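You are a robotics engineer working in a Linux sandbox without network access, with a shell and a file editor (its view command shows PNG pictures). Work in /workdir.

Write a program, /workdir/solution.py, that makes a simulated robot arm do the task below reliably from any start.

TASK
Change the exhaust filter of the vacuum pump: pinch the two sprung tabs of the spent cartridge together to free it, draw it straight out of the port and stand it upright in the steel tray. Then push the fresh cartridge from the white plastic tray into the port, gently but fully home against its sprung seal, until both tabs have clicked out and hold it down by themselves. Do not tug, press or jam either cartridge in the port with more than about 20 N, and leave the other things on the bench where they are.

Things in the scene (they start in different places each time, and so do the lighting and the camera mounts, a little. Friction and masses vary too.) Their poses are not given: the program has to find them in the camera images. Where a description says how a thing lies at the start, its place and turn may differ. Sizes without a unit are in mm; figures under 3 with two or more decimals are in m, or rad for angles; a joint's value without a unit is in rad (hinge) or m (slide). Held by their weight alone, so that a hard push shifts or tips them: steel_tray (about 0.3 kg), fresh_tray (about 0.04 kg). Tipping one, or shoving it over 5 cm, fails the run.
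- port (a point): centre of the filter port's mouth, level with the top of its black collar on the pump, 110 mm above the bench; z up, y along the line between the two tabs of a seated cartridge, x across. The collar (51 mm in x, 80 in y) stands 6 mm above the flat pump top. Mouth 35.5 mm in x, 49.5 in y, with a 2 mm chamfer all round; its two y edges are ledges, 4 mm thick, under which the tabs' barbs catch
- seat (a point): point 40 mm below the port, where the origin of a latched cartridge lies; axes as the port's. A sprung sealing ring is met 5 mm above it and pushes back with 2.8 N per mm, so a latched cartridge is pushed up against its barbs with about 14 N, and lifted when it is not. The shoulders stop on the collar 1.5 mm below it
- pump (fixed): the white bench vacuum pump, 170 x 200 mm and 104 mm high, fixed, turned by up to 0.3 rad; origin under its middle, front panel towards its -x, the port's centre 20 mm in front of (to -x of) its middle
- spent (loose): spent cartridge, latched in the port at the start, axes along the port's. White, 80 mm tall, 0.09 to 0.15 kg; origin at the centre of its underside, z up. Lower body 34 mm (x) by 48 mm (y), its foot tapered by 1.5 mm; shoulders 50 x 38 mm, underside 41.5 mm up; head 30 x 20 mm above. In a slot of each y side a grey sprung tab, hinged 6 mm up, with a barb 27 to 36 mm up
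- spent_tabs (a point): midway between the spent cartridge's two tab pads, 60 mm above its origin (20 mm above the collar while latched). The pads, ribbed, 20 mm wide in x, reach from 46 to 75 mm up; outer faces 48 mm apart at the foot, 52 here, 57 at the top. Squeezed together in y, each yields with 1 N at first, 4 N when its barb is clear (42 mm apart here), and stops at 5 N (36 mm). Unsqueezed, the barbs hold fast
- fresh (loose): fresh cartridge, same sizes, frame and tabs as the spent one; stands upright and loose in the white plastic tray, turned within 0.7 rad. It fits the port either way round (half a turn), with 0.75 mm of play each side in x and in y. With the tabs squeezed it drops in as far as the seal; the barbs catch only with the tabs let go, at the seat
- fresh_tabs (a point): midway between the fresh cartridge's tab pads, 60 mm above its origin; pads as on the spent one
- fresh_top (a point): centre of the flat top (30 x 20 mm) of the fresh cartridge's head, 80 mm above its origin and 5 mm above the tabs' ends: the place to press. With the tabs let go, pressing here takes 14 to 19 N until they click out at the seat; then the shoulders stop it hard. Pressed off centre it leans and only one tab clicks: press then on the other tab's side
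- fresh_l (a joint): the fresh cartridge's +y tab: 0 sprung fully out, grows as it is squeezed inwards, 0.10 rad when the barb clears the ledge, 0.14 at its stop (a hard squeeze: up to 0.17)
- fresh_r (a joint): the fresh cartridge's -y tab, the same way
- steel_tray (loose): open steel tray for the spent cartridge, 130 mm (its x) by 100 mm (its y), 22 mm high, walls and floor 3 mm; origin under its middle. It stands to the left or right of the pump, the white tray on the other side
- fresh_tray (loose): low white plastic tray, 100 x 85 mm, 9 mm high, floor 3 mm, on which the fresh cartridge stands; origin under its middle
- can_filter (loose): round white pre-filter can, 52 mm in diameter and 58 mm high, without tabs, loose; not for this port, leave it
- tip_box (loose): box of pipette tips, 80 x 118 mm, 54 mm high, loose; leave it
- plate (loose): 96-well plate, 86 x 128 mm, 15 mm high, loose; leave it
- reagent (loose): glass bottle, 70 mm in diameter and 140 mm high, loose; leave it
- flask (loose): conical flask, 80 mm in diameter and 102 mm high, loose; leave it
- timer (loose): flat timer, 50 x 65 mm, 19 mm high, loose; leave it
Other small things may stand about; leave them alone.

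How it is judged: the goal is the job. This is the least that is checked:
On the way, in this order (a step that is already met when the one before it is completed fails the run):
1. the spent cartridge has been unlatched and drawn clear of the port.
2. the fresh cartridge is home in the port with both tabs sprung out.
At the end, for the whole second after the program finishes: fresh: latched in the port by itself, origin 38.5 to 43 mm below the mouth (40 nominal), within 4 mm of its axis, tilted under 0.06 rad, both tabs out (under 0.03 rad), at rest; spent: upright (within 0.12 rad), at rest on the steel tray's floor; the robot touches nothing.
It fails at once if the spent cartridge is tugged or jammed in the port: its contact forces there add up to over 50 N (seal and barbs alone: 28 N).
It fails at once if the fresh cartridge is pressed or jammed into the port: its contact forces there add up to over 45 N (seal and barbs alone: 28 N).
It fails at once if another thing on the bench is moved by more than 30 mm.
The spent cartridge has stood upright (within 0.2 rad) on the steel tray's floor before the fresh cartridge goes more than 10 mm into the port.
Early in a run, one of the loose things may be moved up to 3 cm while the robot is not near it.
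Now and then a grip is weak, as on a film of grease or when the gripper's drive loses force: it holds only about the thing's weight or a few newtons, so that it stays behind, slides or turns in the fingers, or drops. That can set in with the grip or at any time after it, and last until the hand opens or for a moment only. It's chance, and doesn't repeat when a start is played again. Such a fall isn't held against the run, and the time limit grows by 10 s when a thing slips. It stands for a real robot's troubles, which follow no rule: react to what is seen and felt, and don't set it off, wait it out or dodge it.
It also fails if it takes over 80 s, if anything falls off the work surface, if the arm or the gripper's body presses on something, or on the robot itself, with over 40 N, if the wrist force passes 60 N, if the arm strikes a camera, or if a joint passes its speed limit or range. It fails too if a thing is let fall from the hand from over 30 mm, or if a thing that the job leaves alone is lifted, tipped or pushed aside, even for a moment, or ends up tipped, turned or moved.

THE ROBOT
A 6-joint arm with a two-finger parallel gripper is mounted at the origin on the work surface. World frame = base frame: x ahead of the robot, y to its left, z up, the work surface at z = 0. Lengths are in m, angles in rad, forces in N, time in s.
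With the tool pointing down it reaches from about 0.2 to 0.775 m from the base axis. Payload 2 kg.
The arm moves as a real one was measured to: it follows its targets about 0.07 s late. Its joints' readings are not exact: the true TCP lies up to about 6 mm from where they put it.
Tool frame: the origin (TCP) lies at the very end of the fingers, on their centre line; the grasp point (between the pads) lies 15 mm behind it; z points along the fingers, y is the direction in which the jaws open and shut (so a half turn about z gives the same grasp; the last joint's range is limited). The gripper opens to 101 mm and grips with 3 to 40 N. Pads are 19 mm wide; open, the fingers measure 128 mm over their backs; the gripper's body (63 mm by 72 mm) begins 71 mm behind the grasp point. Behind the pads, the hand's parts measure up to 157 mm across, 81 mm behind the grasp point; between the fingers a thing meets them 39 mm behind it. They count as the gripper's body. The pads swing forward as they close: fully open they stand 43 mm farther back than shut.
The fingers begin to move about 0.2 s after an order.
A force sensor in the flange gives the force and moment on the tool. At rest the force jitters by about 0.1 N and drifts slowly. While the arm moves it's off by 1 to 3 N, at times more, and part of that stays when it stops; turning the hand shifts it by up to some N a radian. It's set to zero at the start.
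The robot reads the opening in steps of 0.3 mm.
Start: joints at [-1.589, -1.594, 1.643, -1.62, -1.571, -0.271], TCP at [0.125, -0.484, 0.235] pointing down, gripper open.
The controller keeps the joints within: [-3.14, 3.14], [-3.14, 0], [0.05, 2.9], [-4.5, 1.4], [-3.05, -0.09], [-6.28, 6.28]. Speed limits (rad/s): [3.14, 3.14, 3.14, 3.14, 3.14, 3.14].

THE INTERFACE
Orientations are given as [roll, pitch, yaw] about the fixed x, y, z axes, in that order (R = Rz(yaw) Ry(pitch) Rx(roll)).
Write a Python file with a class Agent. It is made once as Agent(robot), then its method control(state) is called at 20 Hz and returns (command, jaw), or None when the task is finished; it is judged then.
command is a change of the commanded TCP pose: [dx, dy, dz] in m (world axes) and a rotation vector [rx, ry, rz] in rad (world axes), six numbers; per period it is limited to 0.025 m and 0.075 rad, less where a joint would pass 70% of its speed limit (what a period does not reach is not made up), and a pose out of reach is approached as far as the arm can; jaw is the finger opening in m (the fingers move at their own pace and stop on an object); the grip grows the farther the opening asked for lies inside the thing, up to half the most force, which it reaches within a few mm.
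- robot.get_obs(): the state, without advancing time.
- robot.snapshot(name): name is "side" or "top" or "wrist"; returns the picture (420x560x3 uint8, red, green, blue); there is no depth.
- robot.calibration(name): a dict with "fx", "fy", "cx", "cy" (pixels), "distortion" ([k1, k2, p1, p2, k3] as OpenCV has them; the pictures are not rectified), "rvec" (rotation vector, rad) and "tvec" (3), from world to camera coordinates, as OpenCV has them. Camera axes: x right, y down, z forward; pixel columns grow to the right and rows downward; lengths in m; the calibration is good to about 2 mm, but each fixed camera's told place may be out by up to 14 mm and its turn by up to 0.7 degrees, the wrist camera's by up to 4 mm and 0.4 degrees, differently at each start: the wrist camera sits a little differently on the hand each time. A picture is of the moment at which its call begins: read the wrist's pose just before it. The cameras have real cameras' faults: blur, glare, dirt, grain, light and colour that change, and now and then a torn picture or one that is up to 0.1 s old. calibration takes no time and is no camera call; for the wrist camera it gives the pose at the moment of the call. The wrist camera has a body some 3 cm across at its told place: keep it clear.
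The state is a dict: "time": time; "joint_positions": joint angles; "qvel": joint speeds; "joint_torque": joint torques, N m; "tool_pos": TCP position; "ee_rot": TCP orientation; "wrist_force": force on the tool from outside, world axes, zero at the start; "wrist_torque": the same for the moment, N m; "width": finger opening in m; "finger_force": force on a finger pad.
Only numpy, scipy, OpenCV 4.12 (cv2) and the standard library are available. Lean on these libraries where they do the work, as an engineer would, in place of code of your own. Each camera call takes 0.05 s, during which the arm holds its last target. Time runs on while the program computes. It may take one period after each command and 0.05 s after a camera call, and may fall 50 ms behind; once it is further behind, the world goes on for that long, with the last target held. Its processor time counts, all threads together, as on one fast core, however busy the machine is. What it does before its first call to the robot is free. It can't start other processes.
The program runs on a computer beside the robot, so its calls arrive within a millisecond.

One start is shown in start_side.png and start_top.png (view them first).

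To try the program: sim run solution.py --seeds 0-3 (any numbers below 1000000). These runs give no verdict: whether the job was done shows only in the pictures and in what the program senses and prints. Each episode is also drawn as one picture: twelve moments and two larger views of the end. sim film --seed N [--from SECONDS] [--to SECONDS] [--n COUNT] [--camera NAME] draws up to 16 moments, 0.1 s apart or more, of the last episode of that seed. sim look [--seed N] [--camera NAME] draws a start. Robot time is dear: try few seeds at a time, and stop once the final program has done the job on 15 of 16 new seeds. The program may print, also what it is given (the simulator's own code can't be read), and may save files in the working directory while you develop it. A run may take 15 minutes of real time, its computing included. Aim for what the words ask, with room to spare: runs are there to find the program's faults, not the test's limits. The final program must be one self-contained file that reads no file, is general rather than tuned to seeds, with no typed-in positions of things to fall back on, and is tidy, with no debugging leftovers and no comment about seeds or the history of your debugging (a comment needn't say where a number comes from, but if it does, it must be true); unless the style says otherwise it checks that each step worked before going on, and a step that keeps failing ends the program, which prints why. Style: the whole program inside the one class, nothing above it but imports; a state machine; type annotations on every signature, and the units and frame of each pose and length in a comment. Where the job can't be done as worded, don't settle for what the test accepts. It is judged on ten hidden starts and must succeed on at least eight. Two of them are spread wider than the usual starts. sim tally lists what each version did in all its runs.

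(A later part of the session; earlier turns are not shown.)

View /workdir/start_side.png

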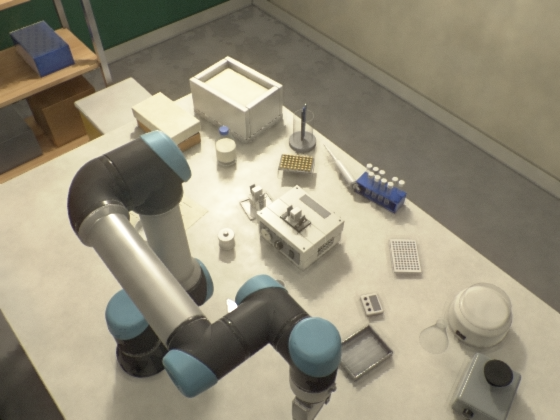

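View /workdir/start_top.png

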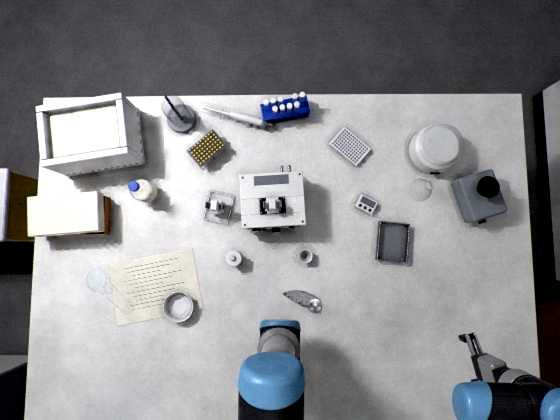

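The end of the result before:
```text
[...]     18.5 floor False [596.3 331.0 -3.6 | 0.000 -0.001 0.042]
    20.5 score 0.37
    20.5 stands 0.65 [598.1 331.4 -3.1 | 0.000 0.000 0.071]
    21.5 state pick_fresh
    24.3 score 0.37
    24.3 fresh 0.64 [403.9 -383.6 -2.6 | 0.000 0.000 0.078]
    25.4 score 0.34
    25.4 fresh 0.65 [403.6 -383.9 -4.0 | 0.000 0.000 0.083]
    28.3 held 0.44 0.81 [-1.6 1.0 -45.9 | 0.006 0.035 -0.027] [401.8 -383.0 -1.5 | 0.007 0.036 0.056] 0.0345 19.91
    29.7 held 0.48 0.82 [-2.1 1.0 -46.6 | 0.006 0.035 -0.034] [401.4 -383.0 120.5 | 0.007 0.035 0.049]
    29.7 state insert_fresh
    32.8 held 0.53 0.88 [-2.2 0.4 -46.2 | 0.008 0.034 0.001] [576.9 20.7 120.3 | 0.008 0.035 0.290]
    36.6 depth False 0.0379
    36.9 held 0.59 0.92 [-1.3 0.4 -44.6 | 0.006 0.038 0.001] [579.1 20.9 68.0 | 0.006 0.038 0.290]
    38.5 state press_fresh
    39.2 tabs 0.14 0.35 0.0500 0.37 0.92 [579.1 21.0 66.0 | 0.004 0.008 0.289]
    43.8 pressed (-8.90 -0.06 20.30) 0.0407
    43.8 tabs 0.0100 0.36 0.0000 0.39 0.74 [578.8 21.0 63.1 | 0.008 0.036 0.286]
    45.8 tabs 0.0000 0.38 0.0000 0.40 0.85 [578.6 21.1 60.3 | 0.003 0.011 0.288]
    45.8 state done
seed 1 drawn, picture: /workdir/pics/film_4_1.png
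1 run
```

```bash
cd /workdir; python3 -c "
exec(open('dev/rd.py').read());L=load(logs()[-1]);fits(L)
trace(L,9,12.2);print();trace(L,17,19.8,2);print();trace(L,26.5,28.3,2);print();trace(L,33.4,38.5,2);print();trace(L,41,45)"
```

View /workdir/m.png

View /workdir/pics/film_4_1.png

```text
9.00 pinch_sp z104.71 tgt [579.25  20.91 102.05] F [ 1.19  9.12 -0.43] jaw 67.0 w 67.0 ff 0.0
9.05 pinch_sp z103.01 tgt [579.25  20.91 102.05] F [ 1.93  9.07 -0.36] jaw 67.0 w 67.0 ff 0.0
9.10 pinch_sp z102.13 tgt [579.25  20.91 102.05] F [ 1.55  8.62 -0.11] jaw 67.0 w 67.0 ff 0.0
9.15 pinch_sp z101.94 tgt [579.25  20.91 102.05] F [1.71 8.57 0.53] jaw 67.0 w 67.0 ff 0.0
9.20 pinch_sp z101.97 tgt [579.25  20.91 102.05] F [1.6  8.67 0.58] jaw 67.0 w 67.0 ff 0.0
9.25 pinch_sp z102.02 tgt [579.25  20.91 102.05] F [1.73 8.77 0.55] jaw 67.0 w 67.0 ff 0.0
9.30 pinch_sp z102.05 tgt [579.25  20.91 102.05] F [1.56 8.78 0.64] jaw 67.0 w 67.0 ff 0.0
9.35 pinch_sp z102.02 tgt [579.25  20.91 102.05] F [1.49 8.67 0.51] jaw 67.0 w 67.0 ff 0.0
9.40 pinch_sp z102.05 tgt [579.25  20.91 102.05] F [1.54 8.71 0.44] jaw 67.0 w 67.0 ff 0.0
9.45 pinch_sp z102.05 tgt [579.25  20.91 102.05] F [-0.03 -0.03  0.11] jaw 65.2 w 67.0 ff 0.0
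9.50 pinch_sp z102.04 tgt [579.25  20.91 102.05] F [ 0.03  0.17 -0.04] jaw 63.4 w 67.0 ff 0.0
9.55 pinch_sp z102.04 tgt [579.25  20.91 102.05] F [ 0.08  0.12 -0.04] jaw 61.6 w 67.0 ff 0.0
9.60 pinch_sp z102.04 tgt [579.25  20.91 102.05] F [0.13 0.04 0.04] jaw 59.8 w 67.0 ff 0.0
9.65 pinch_sp z102.05 tgt [579.25  20.91 102.05] F [ 0.07  0.01 -0.04] jaw 58.0 w 67.0 ff 0.0
9.70 pinch_sp z102.06 tgt [579.25  20.91 102.75] F [-0.01  0.1   0.02] jaw 56.2 w 65.4 ff 0.0
9.75 pinch_sp z102.11 tgt [579.25  20.91 103.56] F [-0.08  0.12  0.01] jaw 54.4 w 63.5 ff 0.0
9.80 pinch_sp z102.59 tgt [579.25  20.91 104.34] F [-0.66 -0.22  0.11] jaw 52.6 w 61.6 ff 0.0
9.85 pinch_sp z103.34 tgt [579.25  20.91 104.96] F [-0.61 -0.02 -0.27] jaw 50.8 w 60.0 ff 0.0
9.90 pinch_sp z104.12 tgt [579.25  20.91 105.67] F [-0.86  0.2  -0.83] jaw 49.0 w 58.1 ff 0.0
9.95 pinch_sp z104.85 tgt [579.25  20.91 106.35] F [-0.19 -0.17 -4.14] jaw 47.2 w 56.1 ff 1.8
10.00 pinch_sp z105.53 tgt [579.25  20.91 106.89] F [ 0.14  0.04 -5.11] jaw 45.4 w 54.5 ff 2.3
10.05 pinch_sp z106.15 tgt [579.25  20.91 107.52] F [ 0.61  0.15 -4.76] jaw 43.6 w 52.6 ff 2.6
10.10 pinch_sp z106.72 tgt [579.25  20.91 108.02] F [ 0.54 -0.   -4.94] jaw 41.8 w 51.0 ff 2.8
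10.15 pinch_sp z107.31 tgt [579.25  20.91 108.59] F [ 0.53  0.34 -4.13] jaw 40.0 w 49.1 ff 2.7
10.20 pinch_sp z107.86 tgt [579.25  20.91 109.14] F [ 0.89  0.18 -3.35] jaw 38.2 w 47.2 ff 2.1
10.25 pinch_sp z108.50 tgt [579.25  20.91 109.58] F [ 0.32  0.16 -0.78] jaw 36.4 w 45.6 ff 0.0
10.30 pinch_sp z109.11 tgt [579.25  20.91 110.09] F [ 0.41 -0.61 -0.97] jaw 34.6 w 43.7 ff 2.6
10.35 pinch_sp z109.55 tgt [579.25  20.91 110.49] F [ 0.13 -0.63 -0.73] jaw 32.8 w 42.1 ff 2.9
10.40 pinch_sp z110.00 tgt [579.25  20.91 110.95] F [ 0.38 -0.3  -0.99] jaw 31.0 w 40.2 ff 3.2
10.45 pinch_sp z110.44 tgt [579.25  20.91 111.32] F [ 0.45 -0.22 -0.57] jaw 29.2 w 38.6 ff 3.8
10.50 pinch_sp z110.84 tgt [579.25  20.91 111.67] F [ 0.57  0.32 -0.97] jaw 28.0 w 37.0 ff 13.4
10.55 pinch_sp z111.21 tgt [579.25  20.91 111.74] F [ 0.34  0.55 -1.79] jaw 28.0 w 36.7 ff 20.1
10.60 pinch_sp z111.48 tgt [579.25  20.91 111.74] F [ 0.52  0.63 -2.08] jaw 28.0 w 36.7 ff 20.1
10.65 pinch_sp z111.61 tgt [579.25  20.91 111.74] F [ 0.3   0.61 -1.97] jaw 28.0 w 36.7 ff 20.1
10.70 pinch_sp z111.65 tgt [579.25  20.91 111.74] F [ 0.36  0.44 -2.03] jaw 28.0 w 36.7 ff 20.1
10.75 pinch_sp z111.64 tgt [579.25  20.91 111.74] F [ 0.49  0.51 -2.06] jaw 28.0 w 36.7 ff 20.1
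10.80 pinch_sp z111.63 tgt [579.25  20.91 111.74] F [ 0.31  0.33 -2.07] jaw 28.0 w 36.7 ff 20.1
10.85 pinch_sp z111.61 tgt [579.25  20.91 111.74] F [ 0.33  0.43 -2.1 ] jaw 28.0 w 36.7 ff 20.1
10.90 draw_spe z111.64 tgt [579.25  20.91 112.04] F [ 0.48  0.36 -1.99] jaw 28.0 w 36.7 ff 20.1
11.18 draw_spe z111.66 tgt [579.25  20.91 112.64] F [ 0.46  0.33 -2.17] jaw 28.0 w 36.7 ff 20.1
11.22 draw_spe z111.87 tgt [579.25  20.91 113.54] F [ 0.15  0.08 -2.37] jaw 28.0 w 36.7 ff 20.1
11.28 draw_spe z112.40 tgt [579.25  20.91 114.74] F [ 0.07  0.19 -2.48] jaw 28.0 w 36.7 ff 20.1
11.32 draw_spe z113.22 tgt [579.25  20.91 116.24] F [ 0.25  0.36 -2.44] jaw 28.0 w 36.7 ff 20.1
11.38 draw_spe z114.36 tgt [579.25  20.91 117.74] F [ 0.8   0.42 -2.27] jaw 28.0 w 36.7 ff 20.1
11.43 draw_spe z115.76 tgt [579.25  20.91 119.24] F [ 0.35  0.03 -2.5 ] jaw 28.0 w 36.7 ff 20.1
11.47 draw_spe z117.27 tgt [579.25  20.91 120.74] F [ 0.49 -0.4  -2.37] jaw 28.0 w 36.7 ff 20.1
11.53 draw_spe z118.77 tgt [579.25  20.91 122.24] F [ 0.37 -0.3  -2.4 ] jaw 28.0 w 36.7 ff 20.1
11.57 draw_spe z120.28 tgt [579.25  20.91 123.74] F [ 0.15  0.14 -2.51] jaw 28.0 w 36.7 ff 20.1
11.62 draw_spe z121.80 tgt [579.25  20.91 125.24] F [-0.15 -0.12 -2.68] jaw 28.0 w 36.7 ff 20.1
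11.68 draw_spe z123.30 tgt [579.25  20.91 126.74] F [-0.2  -0.46 -2.8 ] jaw 28.0 w 36.7 ff 20.1
11.72 draw_spe z124.79 tgt [579.25  20.91 128.24] F [-0.2  -0.33 -2.56] jaw 28.0 w 36.7 ff 20.1
11.78 draw_spe z126.28 tgt [579.25  20.91 129.74] F [-0.25  0.24 -3.04] jaw 28.0 w 36.7 ff 20.1
11.82 draw_spe z127.80 tgt [579.25  20.91 131.24] F [-0.4  -0.14 -2.35] jaw 28.0 w 36.7 ff 20.1
11.88 draw_spe z129.30 tgt [579.25  20.91 132.74] F [-0.35 -0.4  -2.31] jaw 28.0 w 36.7 ff 20.0
11.93 draw_spe z130.79 tgt [579.25  20.91 134.24] F [ 0.23 -0.28 -2.19] jaw 28.0 w 36.7 ff 20.0
11.97 draw_spe z132.29 tgt [579.25  20.91 135.74] F [ 0.13 -0.7  -2.02] jaw 28.0 w 36.7 ff 20.0
12.03 draw_spe z133.78 tgt [579.25  20.91 137.24] F [ 0.49 -0.41 -2.21] jaw 28.0 w 36.7 ff 20.0
12.07 draw_spe z135.29 tgt [579.25  20.91 138.74] F [ 0.32  0.05 -2.34] jaw 28.0 w 36.7 ff 20.0
12.12 draw_spe z136.79 tgt [579.25  20.91 140.24] F [ 0.27  0.19 -2.35] jaw 28.0 w 36.7 ff 20.0
12.18 draw_spe z138.30 tgt [579.25  20.91 141.74] F [-0.17  0.43 -2.44] jaw 28.0 w 36.7 ff 20.0

17.02 stand_sp z51.11 tgt [596.69 330.48  51.5 ] F [-0.13 -0.95 -1.24] jaw 28.0 w 36.7 ff 20.0
17.12 stand_sp z51.28 tgt [596.69 330.48  51.5 ] F [-0.07 -0.86 -1.11] jaw 28.0 w 36.7 ff 20.0
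17.22 stand_sp z51.34 tgt [596.69 330.48  51.5 ] F [-0.24 -0.72 -0.94] jaw 28.0 w 36.7 ff 20.0
17.32 stand_sp z51.35 tgt [596.69 330.48  51.2 ] F [0.01 0.05 0.05] jaw 28.0 w 36.7 ff 20.0
17.42 stand_sp z51.12 tgt [596.69 330.48  50.  ] F [-0.06  0.05  0.05] jaw 28.0 w 36.7 ff 20.0
17.52 stand_sp z50.02 tgt [596.69 330.48  48.8 ] F [ 0.5  -0.16 -0.1 ] jaw 28.0 w 36.7 ff 20.0
17.62 stand_sp z48.78 tgt [596.69 330.48  47.6 ] F [ 0.13  0.36 -0.16] jaw 28.0 w 36.7 ff 20.0
17.72 stand_sp z47.59 tgt [596.69 330.48  46.4 ] F [ 0.43  0.71 -0.44] jaw 28.0 w 36.7 ff 20.0
17.82 stand_sp z46.39 tgt [596.69 330.48  45.2 ] F [ 0.3   0.65 -0.09] jaw 28.0 w 36.7 ff 20.0
17.92 stand_sp z45.17 tgt [596.69 330.48  44.  ] F [0.77 0.6  0.12] jaw 28.0 w 36.7 ff 20.0
18.02 stand_sp z43.98 tgt [596.69 330.48  42.8 ] F [0.   0.4  0.05] jaw 28.0 w 36.7 ff 20.0
18.12 stand_sp z42.77 tgt [596.69 330.48  41.6 ] F [ 0.79 -0.2   0.14] jaw 28.0 w 36.7 ff 20.0
18.22 stand_sp z41.59 tgt [596.69 330.48  40.4 ] F [ 0.5  -0.59  0.58] jaw 28.0 w 36.7 ff 20.0
18.32 stand_sp z40.39 tgt [596.69 330.48  39.2 ] F [ 0.66 -0.56  0.06] jaw 28.0 w 36.7 ff 20.0
18.42 stand_sp z39.31 tgt [596.69 330.48  39.31] F [-0.03 -0.71  5.61] jaw 28.0 w 36.7 ff 20.4
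18.52 stand_sp z39.39 tgt [596.69 330.48  39.31] F [-0.56 -0.5   2.76] jaw 37.3 w 36.7 ff 20.2
18.62 stand_sp z39.42 tgt [596.69 330.48  39.31] F [ 0.09 -0.28  2.23] jaw 40.9 w 36.7 ff 20.2
18.72 stand_sp z39.42 tgt [596.69 330.48  39.31] F [-0.06 -0.36  2.4 ] jaw 44.5 w 36.7 ff 20.2
18.82 stand_sp z39.20 tgt [596.69 330.48  38.74] F [ 0.01 -0.3  -0.11] jaw 48.1 w 39.2 ff 3.5
18.92 stand_sp z38.71 tgt [596.69 330.48  37.9 ] F [ 0.3  -0.68  0.23] jaw 51.7 w 42.7 ff 2.9
19.02 stand_sp z37.88 tgt [596.69 330.48  36.98] F [ 0.43 -0.75 -0.07] jaw 55.3 w 46.3 ff 2.3
19.12 stand_sp z36.95 tgt [596.69 330.48  35.98] F [ 0.25 -0.78 -0.21] jaw 58.9 w 49.8 ff 1.7
19.22 stand_sp z35.93 tgt [596.69 330.48  34.88] F [ 0.55 -0.73  0.21] jaw 62.5 w 53.3 ff 1.1
19.32 stand_sp z34.86 tgt [596.69 330.48  33.58] F [ 1.09 -0.5   0.71] jaw 66.1 w 57.1 ff 0.2
19.42 stand_sp z33.75 tgt [596.69 330.48  32.28] F [ 1.05 -0.47  0.73] jaw 67.0 w 60.6 ff 0.0
19.52 stand_sp z32.44 tgt [596.69 330.48  30.87] F [ 0.76 -0.64  1.12] jaw 67.0 w 64.1 ff 0.0
19.62 stand_sp z30.98 tgt [596.69 330.48  29.62] F [ 0.36 -0.4   1.15] jaw 67.0 w 67.0 ff 0.0
19.72 stand_sp z29.74 tgt [596.69 330.48  29.62] F [-0.22 -0.28  0.92] jaw 67.0 w 67.0 ff 0.0

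26.56 pick_fre z34.32 tgt [ 403.56 -383.9    34.39] F [ 0.5  -0.44  0.43] jaw 67.0 w 67.0 ff 0.0
26.66 pick_fre z34.38 tgt [ 403.56 -383.9    34.39] F [ 0.78 -0.45  0.64] jaw 67.0 w 67.0 ff 0.0
26.76 pick_fre z34.39 tgt [ 403.56 -383.9    34.39] F [ 0.6  -0.35  0.6 ] jaw 67.0 w 67.0 ff 0.0
26.86 pick_fre z34.39 tgt [ 403.56 -383.9    34.39] F [ 0.2   0.11 -0.02] jaw 63.4 w 67.0 ff 0.0
26.96 pick_fre z34.37 tgt [ 403.56 -383.9    34.39] F [ 0.04 -0.01 -0.06] jaw 59.8 w 67.0 ff 0.0
27.06 pick_fre z34.38 tgt [ 403.56 -383.9    35.1 ] F [0.08 0.19 0.07] jaw 56.2 w 65.4 ff 0.0
27.16 pick_fre z34.93 tgt [ 403.56 -383.9    36.68] F [ 0.25 -0.18 -0.35] jaw 52.6 w 61.6 ff 0.0
27.26 pick_fre z36.47 tgt [ 403.56 -383.9    38.01] F [-0.07 -0.03 -0.56] jaw 49.0 w 58.1 ff 0.0
27.36 pick_fre z37.87 tgt [ 403.56 -383.9    39.24] F [-0.11  0.34 -1.97] jaw 45.4 w 54.5 ff 0.9
27.46 pick_fre z39.10 tgt [ 403.56 -383.9    40.36] F [-0.23  0.38 -2.46] jaw 41.8 w 51.0 ff 1.5
27.56 pick_fre z40.22 tgt [ 403.56 -383.9    41.49] F [ 0.12  0.35 -2.22] jaw 38.2 w 47.2 ff 2.1
27.66 pick_fre z41.27 tgt [ 403.56 -383.9    42.43] F [-0.22  0.2  -2.06] jaw 34.6 w 43.7 ff 2.6
27.76 pick_fre z42.22 tgt [ 403.56 -383.9    43.29] F [-0.13  0.47 -1.5 ] jaw 31.0 w 40.2 ff 3.2
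27.86 pick_fre z43.10 tgt [ 403.56 -383.9    44.08] F [ 0.14  0.82 -1.7 ] jaw 28.0 w 36.7 ff 6.5
27.96 pick_fre z43.88 tgt [ 403.56 -383.9    44.54] F [ 0.18  1.09 -1.59] jaw 28.0 w 34.5 ff 19.9
28.06 pick_fre z44.38 tgt [ 403.56 -383.9    44.54] F [ 0.42  0.79 -1.72] jaw 28.0 w 34.5 ff 19.9
28.16 pick_fre z44.45 tgt [ 403.56 -383.9    44.54] F [ 0.56  0.68 -1.87] jaw 28.0 w 34.5 ff 19.9
28.26 pick_fre z44.44 tgt [ 403.56 -383.9    45.43] F [ 0.31  0.72 -1.84] jaw 28.0 w 34.5 ff 19.9

33.44 insert_f z154.70 tgt [581.48  21.15 154.88] F [-0.66  1.37 -1.04] jaw 28.0 w 34.5 ff 19.9
33.54 insert_f z154.74 tgt [581.48  21.15 154.88] F [-0.88  1.54 -0.85] jaw 28.0 w 34.5 ff 19.9
33.64 insert_f z154.76 tgt [581.48  21.15 154.58] F [-0.04 -0.16  0.07] jaw 28.0 w 34.5 ff 19.9
33.74 insert_f z154.51 tgt [581.48  21.15 153.23] F [-0.01  0.11  0.06] jaw 28.0 w 34.5 ff 19.9
33.84 insert_f z153.30 tgt [581.48  21.15 151.73] F [-0.07  0.57  0.01] jaw 28.0 w 34.5 ff 19.9
33.94 insert_f z151.79 tgt [581.48  21.15 150.23] F [-0.11  0.08 -0.27] jaw 28.0 w 34.5 ff 19.9
34.04 insert_f z150.27 tgt [581.48  21.15 148.73] F [ 0.37 -0.46 -0.61] jaw 28.0 w 34.5 ff 19.9
34.14 insert_f z148.76 tgt [581.48  21.15 147.23] F [ 0.67 -0.09 -0.23] jaw 28.0 w 34.5 ff 19.9
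34.24 insert_f z147.29 tgt [581.48  21.15 145.73] F [ 0.2  -0.03  0.37] jaw 28.0 w 34.5 ff 19.9
34.34 insert_f z145.86 tgt [581.41  21.13 144.23] F [-3.26 -0.99  6.62] jaw 28.0 w 34.5 ff 20.0
34.44 insert_f z144.33 tgt [581.28  21.07 142.73] F [-2.73 -0.99  1.03] jaw 28.0 w 34.5 ff 19.9
34.54 insert_f z142.70 tgt [581.22  21.04 141.23] F [-2.   -0.52  1.22] jaw 28.0 w 34.5 ff 19.9
34.64 insert_f z141.20 tgt [581.12  21.01 139.73] F [-2.41 -0.69  1.7 ] jaw 28.0 w 34.5 ff 19.9
34.74 insert_f z139.67 tgt [581.03  20.98 138.23] F [-2.43 -0.76  0.26] jaw 28.0 w 34.5 ff 19.9
34.84 insert_f z138.19 tgt [580.99  20.97 136.73] F [-1.6  -0.94  0.39] jaw 28.0 w 34.5 ff 19.9
34.94 insert_f z136.68 tgt [580.97  20.95 135.23] F [-1.6  -0.99  0.71] jaw 28.0 w 34.5 ff 19.9
35.04 insert_f z135.19 tgt [580.94  20.94 133.73] F [-1.68 -0.66  0.51] jaw 28.0 w 34.5 ff 19.9
35.14 insert_f z133.69 tgt [580.93  20.94 132.23] F [-1.66 -0.11  1.03] jaw 28.0 w 34.5 ff 19.9
35.24 insert_f z132.20 tgt [580.89  20.93 130.73] F [-2.11 -0.3   0.85] jaw 28.0 w 34.5 ff 19.9
35.34 insert_f z130.70 tgt [580.86  20.93 129.23] F [-1.71 -0.52  0.59] jaw 28.0 w 34.5 ff 19.9
35.44 insert_f z129.21 tgt [580.83  20.92 127.73] F [-1.8  -0.55  0.88] jaw 28.0 w 34.5 ff 19.9
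35.54 insert_f z127.72 tgt [580.81  20.91 126.23] F [-1.56 -0.46  0.43] jaw 28.0 w 34.5 ff 19.9
35.64 insert_f z126.21 tgt [580.79  20.9  124.73] F [-1.33 -0.55  0.62] jaw 28.0 w 34.5 ff 19.9
35.74 insert_f z124.71 tgt [580.77  20.9  123.23] F [-1.75 -0.38  0.6 ] jaw 28.0 w 34.5 ff 19.9
35.84 insert_f z123.23 tgt [580.75  20.9  121.73] F [-1.64  0.34  0.62] jaw 28.0 w 34.5 ff 19.9
35.94 insert_f z121.72 tgt [580.74  20.9  120.23] F [-1.45 -0.23  1.32] jaw 28.0 w 34.5 ff 19.9
36.04 insert_f z120.22 tgt [580.72  20.89 118.73] F [-1.68 -0.32  1.11] jaw 28.0 w 34.5 ff 19.9
36.14 insert_f z118.70 tgt [580.71  20.89 117.23] F [-1.56 -0.34  0.6 ] jaw 28.0 w 34.5 ff 19.9
36.24 insert_f z117.23 tgt [580.68  20.89 115.73] F [-1.86  0.06  0.52] jaw 28.0 w 34.5 ff 19.9
36.34 insert_f z115.72 tgt [580.67  20.89 114.23] F [-1.38 -0.38  0.42] jaw 28.0 w 34.5 ff 19.9
36.44 insert_f z114.26 tgt [580.64  20.88 112.73] F [-2.24 -0.58  2.5 ] jaw 28.0 w 34.5 ff 19.9
36.54 insert_f z112.98 tgt [580.52  20.88 111.23] F [-3.37  0.24  5.65] jaw 28.0 w 34.5 ff 19.9
36.64 insert_f z111.95 tgt [580.52  20.88 112.37] F [-2.72 -0.19  7.53] jaw 28.0 w 34.5 ff 20.0
36.74 insert_f z112.55 tgt [580.52  20.88 112.37] F [-2.62 -0.27  5.3 ] jaw 28.0 w 34.5 ff 19.9
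36.84 insert_f z112.60 tgt [580.52  20.88 112.37] F [-2.27 -0.16  5.25] jaw 28.0 w 34.5 ff 19.9
37.15 insert_f z112.59 tgt [580.47  20.88 112.37] F [-2.05 -0.24  5.22] jaw 35.1 w 34.5 ff 19.9
37.25 insert_f z112.60 tgt [580.44  20.87 112.37] F [-1.9  -0.12  5.28] jaw 38.7 w 34.5 ff 19.9
37.35 insert_f z112.62 tgt [580.41  20.87 112.37] F [-1.65 -0.25  5.31] jaw 42.3 w 34.5 ff 19.9
37.45 insert_f z112.60 tgt [580.41  20.87 111.84] F [-0.44 -0.7   3.94] jaw 45.9 w 37.0 ff 5.4
37.55 insert_f z112.11 tgt [580.41  20.87 111.05] F [-0.48 -0.47  4.29] jaw 49.5 w 40.5 ff 3.1
37.65 insert_f z111.33 tgt [580.41  20.87 110.18] F [-0.24 -0.44  3.95] jaw 53.1 w 44.0 ff 2.6
37.75 insert_f z110.38 tgt [580.41  20.87 109.23] F [0.43 0.38 1.68] jaw 56.7 w 47.5 ff 0.5
37.85 insert_f z109.32 tgt [580.41  20.87 108.19] F [0.1  0.24 0.92] jaw 60.3 w 51.0 ff 0.0
37.95 insert_f z108.27 tgt [580.41  20.87 106.96] F [0.08 0.78 1.26] jaw 63.9 w 54.9 ff 0.0
38.05 insert_f z107.10 tgt [580.41  20.87 105.72] F [0.53 0.69 1.01] jaw 67.0 w 58.4 ff 0.0
38.15 insert_f z105.87 tgt [580.41  20.87 104.38] F [0.52 0.77 1.23] jaw 67.0 w 61.9 ff 0.0
38.25 insert_f z104.50 tgt [580.41  20.87 102.79] F [1.27 0.17 0.97] jaw 67.0 w 65.7 ff 0.0
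38.35 insert_f z102.99 tgt [580.41  20.87 102.22] F [ 1.34 -0.56  1.01] jaw 67.0 w 67.0 ff 0.0
38.45 press_fr z102.20 tgt [580.38  20.87 103.94] F [ 0.97 -0.75  0.78] jaw 67.0 w 67.0 ff 0.0

41.03 press_fr z153.66 tgt [579.25  20.91 153.27] F [ 0.12 -0.09  0.04] jaw 0.0 w -0.0 ff 0.0
41.08 press_fr z153.63 tgt [579.25  20.91 152.87] F [ 0.11 -0.05  0.13] jaw 0.0 w -0.0 ff 0.0
41.13 press_fr z153.36 tgt [579.25  20.91 152.47] F [0.14 0.05 0.16] jaw 0.0 w -0.0 ff 0.0
41.18 press_fr z152.97 tgt [579.25  20.91 152.07] F [ 0.27 -0.05  0.08] jaw 0.0 w -0.0 ff 0.0
41.23 press_fr z152.56 tgt [579.25  20.91 151.67] F [0.02 0.03 0.18] jaw 0.0 w -0.0 ff 0.0
41.28 press_fr z152.16 tgt [579.25  20.91 151.27] F [0.2  0.36 0.64] jaw 0.0 w -0.0 ff 0.0
41.33 press_fr z151.75 tgt [579.25  20.91 150.87] F [-0.17  0.27  0.55] jaw 0.0 w -0.0 ff 0.0
41.38 press_fr z151.37 tgt [579.25  20.91 150.47] F [-0.54 -0.02  0.77] jaw 0.0 w -0.0 ff 0.0
41.43 press_fr z150.96 tgt [579.25  20.91 150.07] F [-1.41  0.17  4.26] jaw 0.0 w 0.0 ff 2.0
41.48 press_fr z150.84 tgt [579.25  20.91 149.67] F [-1.92  0.01  6.72] jaw 0.0 w 0.0 ff 2.9
41.53 press_fr z150.62 tgt [579.25  20.91 149.28] F [-2.32  0.42  7.83] jaw 0.0 w 0.0 ff 3.6
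41.58 press_fr z150.34 tgt [579.25  20.91 148.91] F [-2.91  0.05  8.82] jaw 0.0 w 0.0 ff 4.1
41.63 press_fr z150.00 tgt [579.25  20.91 148.57] F [-3.08 -0.01  9.61] jaw 0.0 w 0.0 ff 4.7
41.68 press_fr z149.74 tgt [579.25  20.91 148.27] F [-4.02  0.16 11.11] jaw 0.0 w 0.0 ff 5.2
41.73 press_fr z149.48 tgt [579.25  20.91 148.01] F [-4.36  0.05 12.27] jaw 0.0 w 0.0 ff 5.8
41.78 press_fr z149.24 tgt [579.25  20.91 147.78] F [-4.59 -0.23 13.43] jaw 0.0 w 0.0 ff 6.1
41.83 press_fr z149.03 tgt [579.25  20.91 147.57] F [-4.8  -0.35 13.7 ] jaw 0.0 w 0.0 ff 6.4
41.88 press_fr z148.80 tgt [579.25  20.91 147.22] F [-3.3  -1.42  9.54] jaw 0.0 w 0.0 ff 4.5
41.93 press_fr z148.30 tgt [579.25  20.91 146.87] F [-2.97  0.59  9.36] jaw 0.0 w 0.0 ff 4.4
41.98 press_fr z148.03 tgt [579.25  20.91 146.59] F [-3.69  0.22 11.47] jaw 0.0 w 0.0 ff 5.4
42.03 press_fr z147.80 tgt [579.25  20.91 146.32] F [-4.09  0.52 12.14] jaw 0.0 w 0.0 ff 5.8
42.08 press_fr z147.55 tgt [579.25  20.91 146.08] F [-4.6   0.16 13.13] jaw 0.0 w 0.0 ff 6.2
42.13 press_fr z147.33 tgt [579.25  20.91 145.87] F [-4.99  0.09 14.01] jaw 0.0 w 0.0 ff 6.6
42.18 press_fr z147.14 tgt [579.25  20.91 145.68] F [-5.2  -0.01 14.6 ] jaw 0.0 w 0.0 ff 6.9
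42.23 press_fr z146.96 tgt [579.25  20.91 145.51] F [-5.59 -0.17 15.12] jaw 0.0 w 0.0 ff 7.2
42.28 press_fr z146.80 tgt [579.25  20.91 145.33] F [-5.45 -0.2  15.21] jaw 0.0 w 0.0 ff 7.3
42.33 press_fr z146.62 tgt [579.25  20.91 145.15] F [-5.33  0.09 14.95] jaw 0.0 w 0.0 ff 7.1
42.38 press_fr z146.47 tgt [579.25  20.91 144.99] F [-5.65  0.26 15.69] jaw 0.0 w 0.0 ff 7.5
42.43 press_fr z146.32 tgt [579.25  20.91 144.84] F [-6.03  0.05 15.96] jaw 0.0 w 0.0 ff 7.7
42.48 press_fr z146.19 tgt [579.25  20.91 144.69] F [-6.28  0.16 16.06] jaw 0.0 w 0.0 ff 7.8
42.53 press_fr z146.06 tgt [579.25  20.91 144.55] F [-6.24  0.18 16.26] jaw 0.0 w 0.0 ff 8.0
42.58 press_fr z145.93 tgt [579.25  20.91 144.43] F [-6.67  0.16 16.92] jaw 0.0 w 0.0 ff 8.2
42.63 press_fr z145.81 tgt [579.25  20.91 144.26] F [-5.6  -1.49 15.35] jaw 0.0 w 0.0 ff 7.5
42.68 press_fr z145.67 tgt [579.25  20.91 144.12] F [-5.98 -1.34 16.3 ] jaw 0.0 w 0.0 ff 8.1
42.73 press_fr z145.50 tgt [579.25  20.91 143.96] F [-6.58  0.12 15.65] jaw 0.0 w 0.0 ff 7.8
42.78 press_fr z145.33 tgt [579.25  20.91 143.8 ] F [-6.55 -0.89 15.71] jaw 0.0 w 0.0 ff 8.0
42.83 press_fr z145.20 tgt [579.25  20.91 143.66] F [-7.14 -0.51 16.25] jaw 0.0 w 0.0 ff 8.2
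42.88 press_fr z145.07 tgt [579.25  20.91 143.52] F [-7.36 -0.67 16.43] jaw 0.0 w 0.0 ff 8.4
42.93 press_fr z144.96 tgt [579.25  20.91 143.4 ] F [-7.52 -0.51 16.94] jaw 0.0 w 0.0 ff 8.6
42.98 press_fr z144.84 tgt [579.25  20.91 143.29] F [-7.58 -0.35 17.45] jaw 0.0 w 0.0 ff 8.8
43.03 press_fr z144.74 tgt [579.25  20.91 143.2 ] F [-7.8  -0.5  17.95] jaw 0.0 w 0.0 ff 9.0
43.08 press_fr z144.66 tgt [579.25  20.91 143.11] F [-7.98 -0.57 18.2 ] jaw 0.0 w 0.0 ff 9.1
43.13 press_fr z144.59 tgt [579.25  20.91 143.04] F [-8.16 -0.55 18.51] jaw 0.0 w 0.0 ff 9.3
43.18 press_fr z144.52 tgt [579.25  20.91 142.97] F [-8.04 -0.24 18.78] jaw 0.0 w 0.0 ff 9.4
43.23 press_fr z144.45 tgt [579.25  20.91 142.91] F [-8.43 -0.24 18.95] jaw 0.0 w 0.0 ff 9.5
43.28 press_fr z144.40 tgt [579.25  20.91 142.86] F [-8.65 -0.16 19.16] jaw 0.0 w 0.0 ff 9.6
43.33 press_fr z144.37 tgt [579.25  20.91 142.81] F [-8.54 -0.23 19.28] jaw 0.0 w 0.0 ff 9.7
43.38 press_fr z144.33 tgt [579.25  20.91 142.81] F [-9.03 -0.36 20.25] jaw 0.0 w 0.0 ff 10.2
43.43 press_fr z144.33 tgt [579.25  20.91 142.81] F [-9.13 -0.22 20.53] jaw 0.0 w 0.0 ff 10.3
43.48 press_fr z144.33 tgt [579.25  20.91 142.81] F [-8.86 -0.37 20.49] jaw 0.0 w 0.0 ff 10.2
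43.53 press_fr z144.32 tgt [579.25  20.91 142.81] F [-9.14 -0.2  20.34] jaw 0.0 w 0.0 ff 10.2
43.58 press_fr z144.32 tgt [579.25  20.91 142.81] F [-8.86 -0.31 20.14] jaw 0.0 w 0.0 ff 10.2
43.63 press_fr z144.33 tgt [579.25  20.91 142.81] F [-8.95 -0.33 20.53] jaw 0.0 w 0.0 ff 10.2
43.68 press_fr z144.31 tgt [579.25  20.91 142.81] F [-9.   -0.26 20.41] jaw 0.0 w 0.0 ff 10.2
43.73 press_fr z144.32 tgt [579.25  20.91 142.81] F [-8.89 -0.15 20.24] jaw 0.0 w 0.0 ff 10.2
43.78 press_fr z144.33 tgt [578.96  20.91 143.06] F [-8.9  -0.06 20.3 ] jaw 0.0 w 0.0 ff 10.2
44.08 press_fr z144.35 tgt [578.71  20.89 143.31] F [-7.68 -0.41 18.58] jaw 0.0 w 0.0 ff 9.3
44.12 press_fr z144.41 tgt [578.59  20.89 143.56] F [-4.56  0.06 15.16] jaw 0.0 w 0.0 ff 7.6
44.17 press_fr z144.59 tgt [578.51  20.9  143.81] F [-3.54  0.39 15.09] jaw 0.0 w 0.0 ff 7.6
44.23 press_fr z144.83 tgt [578.44  20.91 144.06] F [-3.11  0.44 14.56] jaw 0.0 w 0.0 ff 7.4
44.27 press_fr z145.10 tgt [578.4   20.92 144.31] F [-2.4   0.59 13.68] jaw 0.0 w 0.0 ff 7.1
44.33 press_fr z145.31 tgt [578.38  20.93 144.56] F [-2.    0.42 13.  ] jaw 0.0 w 0.0 ff 6.8
44.38 press_fr z145.51 tgt [578.36  20.93 144.81] F [-1.93  0.59 12.5 ] jaw 0.0 w 0.0 ff 6.6
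44.42 press_fr z145.73 tgt [578.35  20.94 145.06] F [-1.86  0.64 11.48] jaw 0.0 w 0.0 ff 5.8
44.48 press_fr z145.83 tgt [578.35  20.94 145.31] F [-0.63  0.7   8.35] jaw 0.0 w 0.0 ff 4.4
44.52 press_fr z145.89 tgt [578.35  20.94 145.56] F [0.13 0.37 5.76] jaw 0.0 w 0.0 ff 3.2
44.58 press_fr z145.95 tgt [578.35  20.94 145.81] F [ 1.08 -0.1   2.99] jaw 0.0 w 0.0 ff 2.0
44.62 press_fr z145.99 tgt [578.36  20.94 146.06] F [ 1.85 -0.21  1.  ] jaw 0.0 w 0.0 ff 0.9
44.67 press_fr z146.05 tgt [578.36  20.94 146.31] F [ 0.7  -0.19 -0.41] jaw 0.0 w -0.0 ff 0.4
44.73 press_fr z146.14 tgt [578.36  20.94 146.56] F [-0.33 -0.18 -1.27] jaw 0.0 w -0.0 ff 0.0
44.77 press_fr z146.30 tgt [578.36  20.94 146.81] F [-0.33 -0.28 -1.49] jaw 0.0 w -0.0 ff 0.0
44.83 press_fr z146.49 tgt [578.36  20.94 147.06] F [-0.19 -0.29 -1.17] jaw 0.0 w -0.0 ff 0.0
44.88 press_fr z146.74 tgt [578.36  20.94 147.31] F [-0.22 -0.68 -1.01] jaw 0.0 w -0.0 ff 0.0
44.92 press_fr z147.00 tgt [578.36  20.94 147.56] F [-0.31 -0.51 -1.  ] jaw 0.0 w -0.0 ff 0.0
44.98 press_fr z147.25 tgt [578.36  20.94 147.81] F [-0.12 -0.74 -0.98] jaw 0.0 w -0.0 ff 0.0
```

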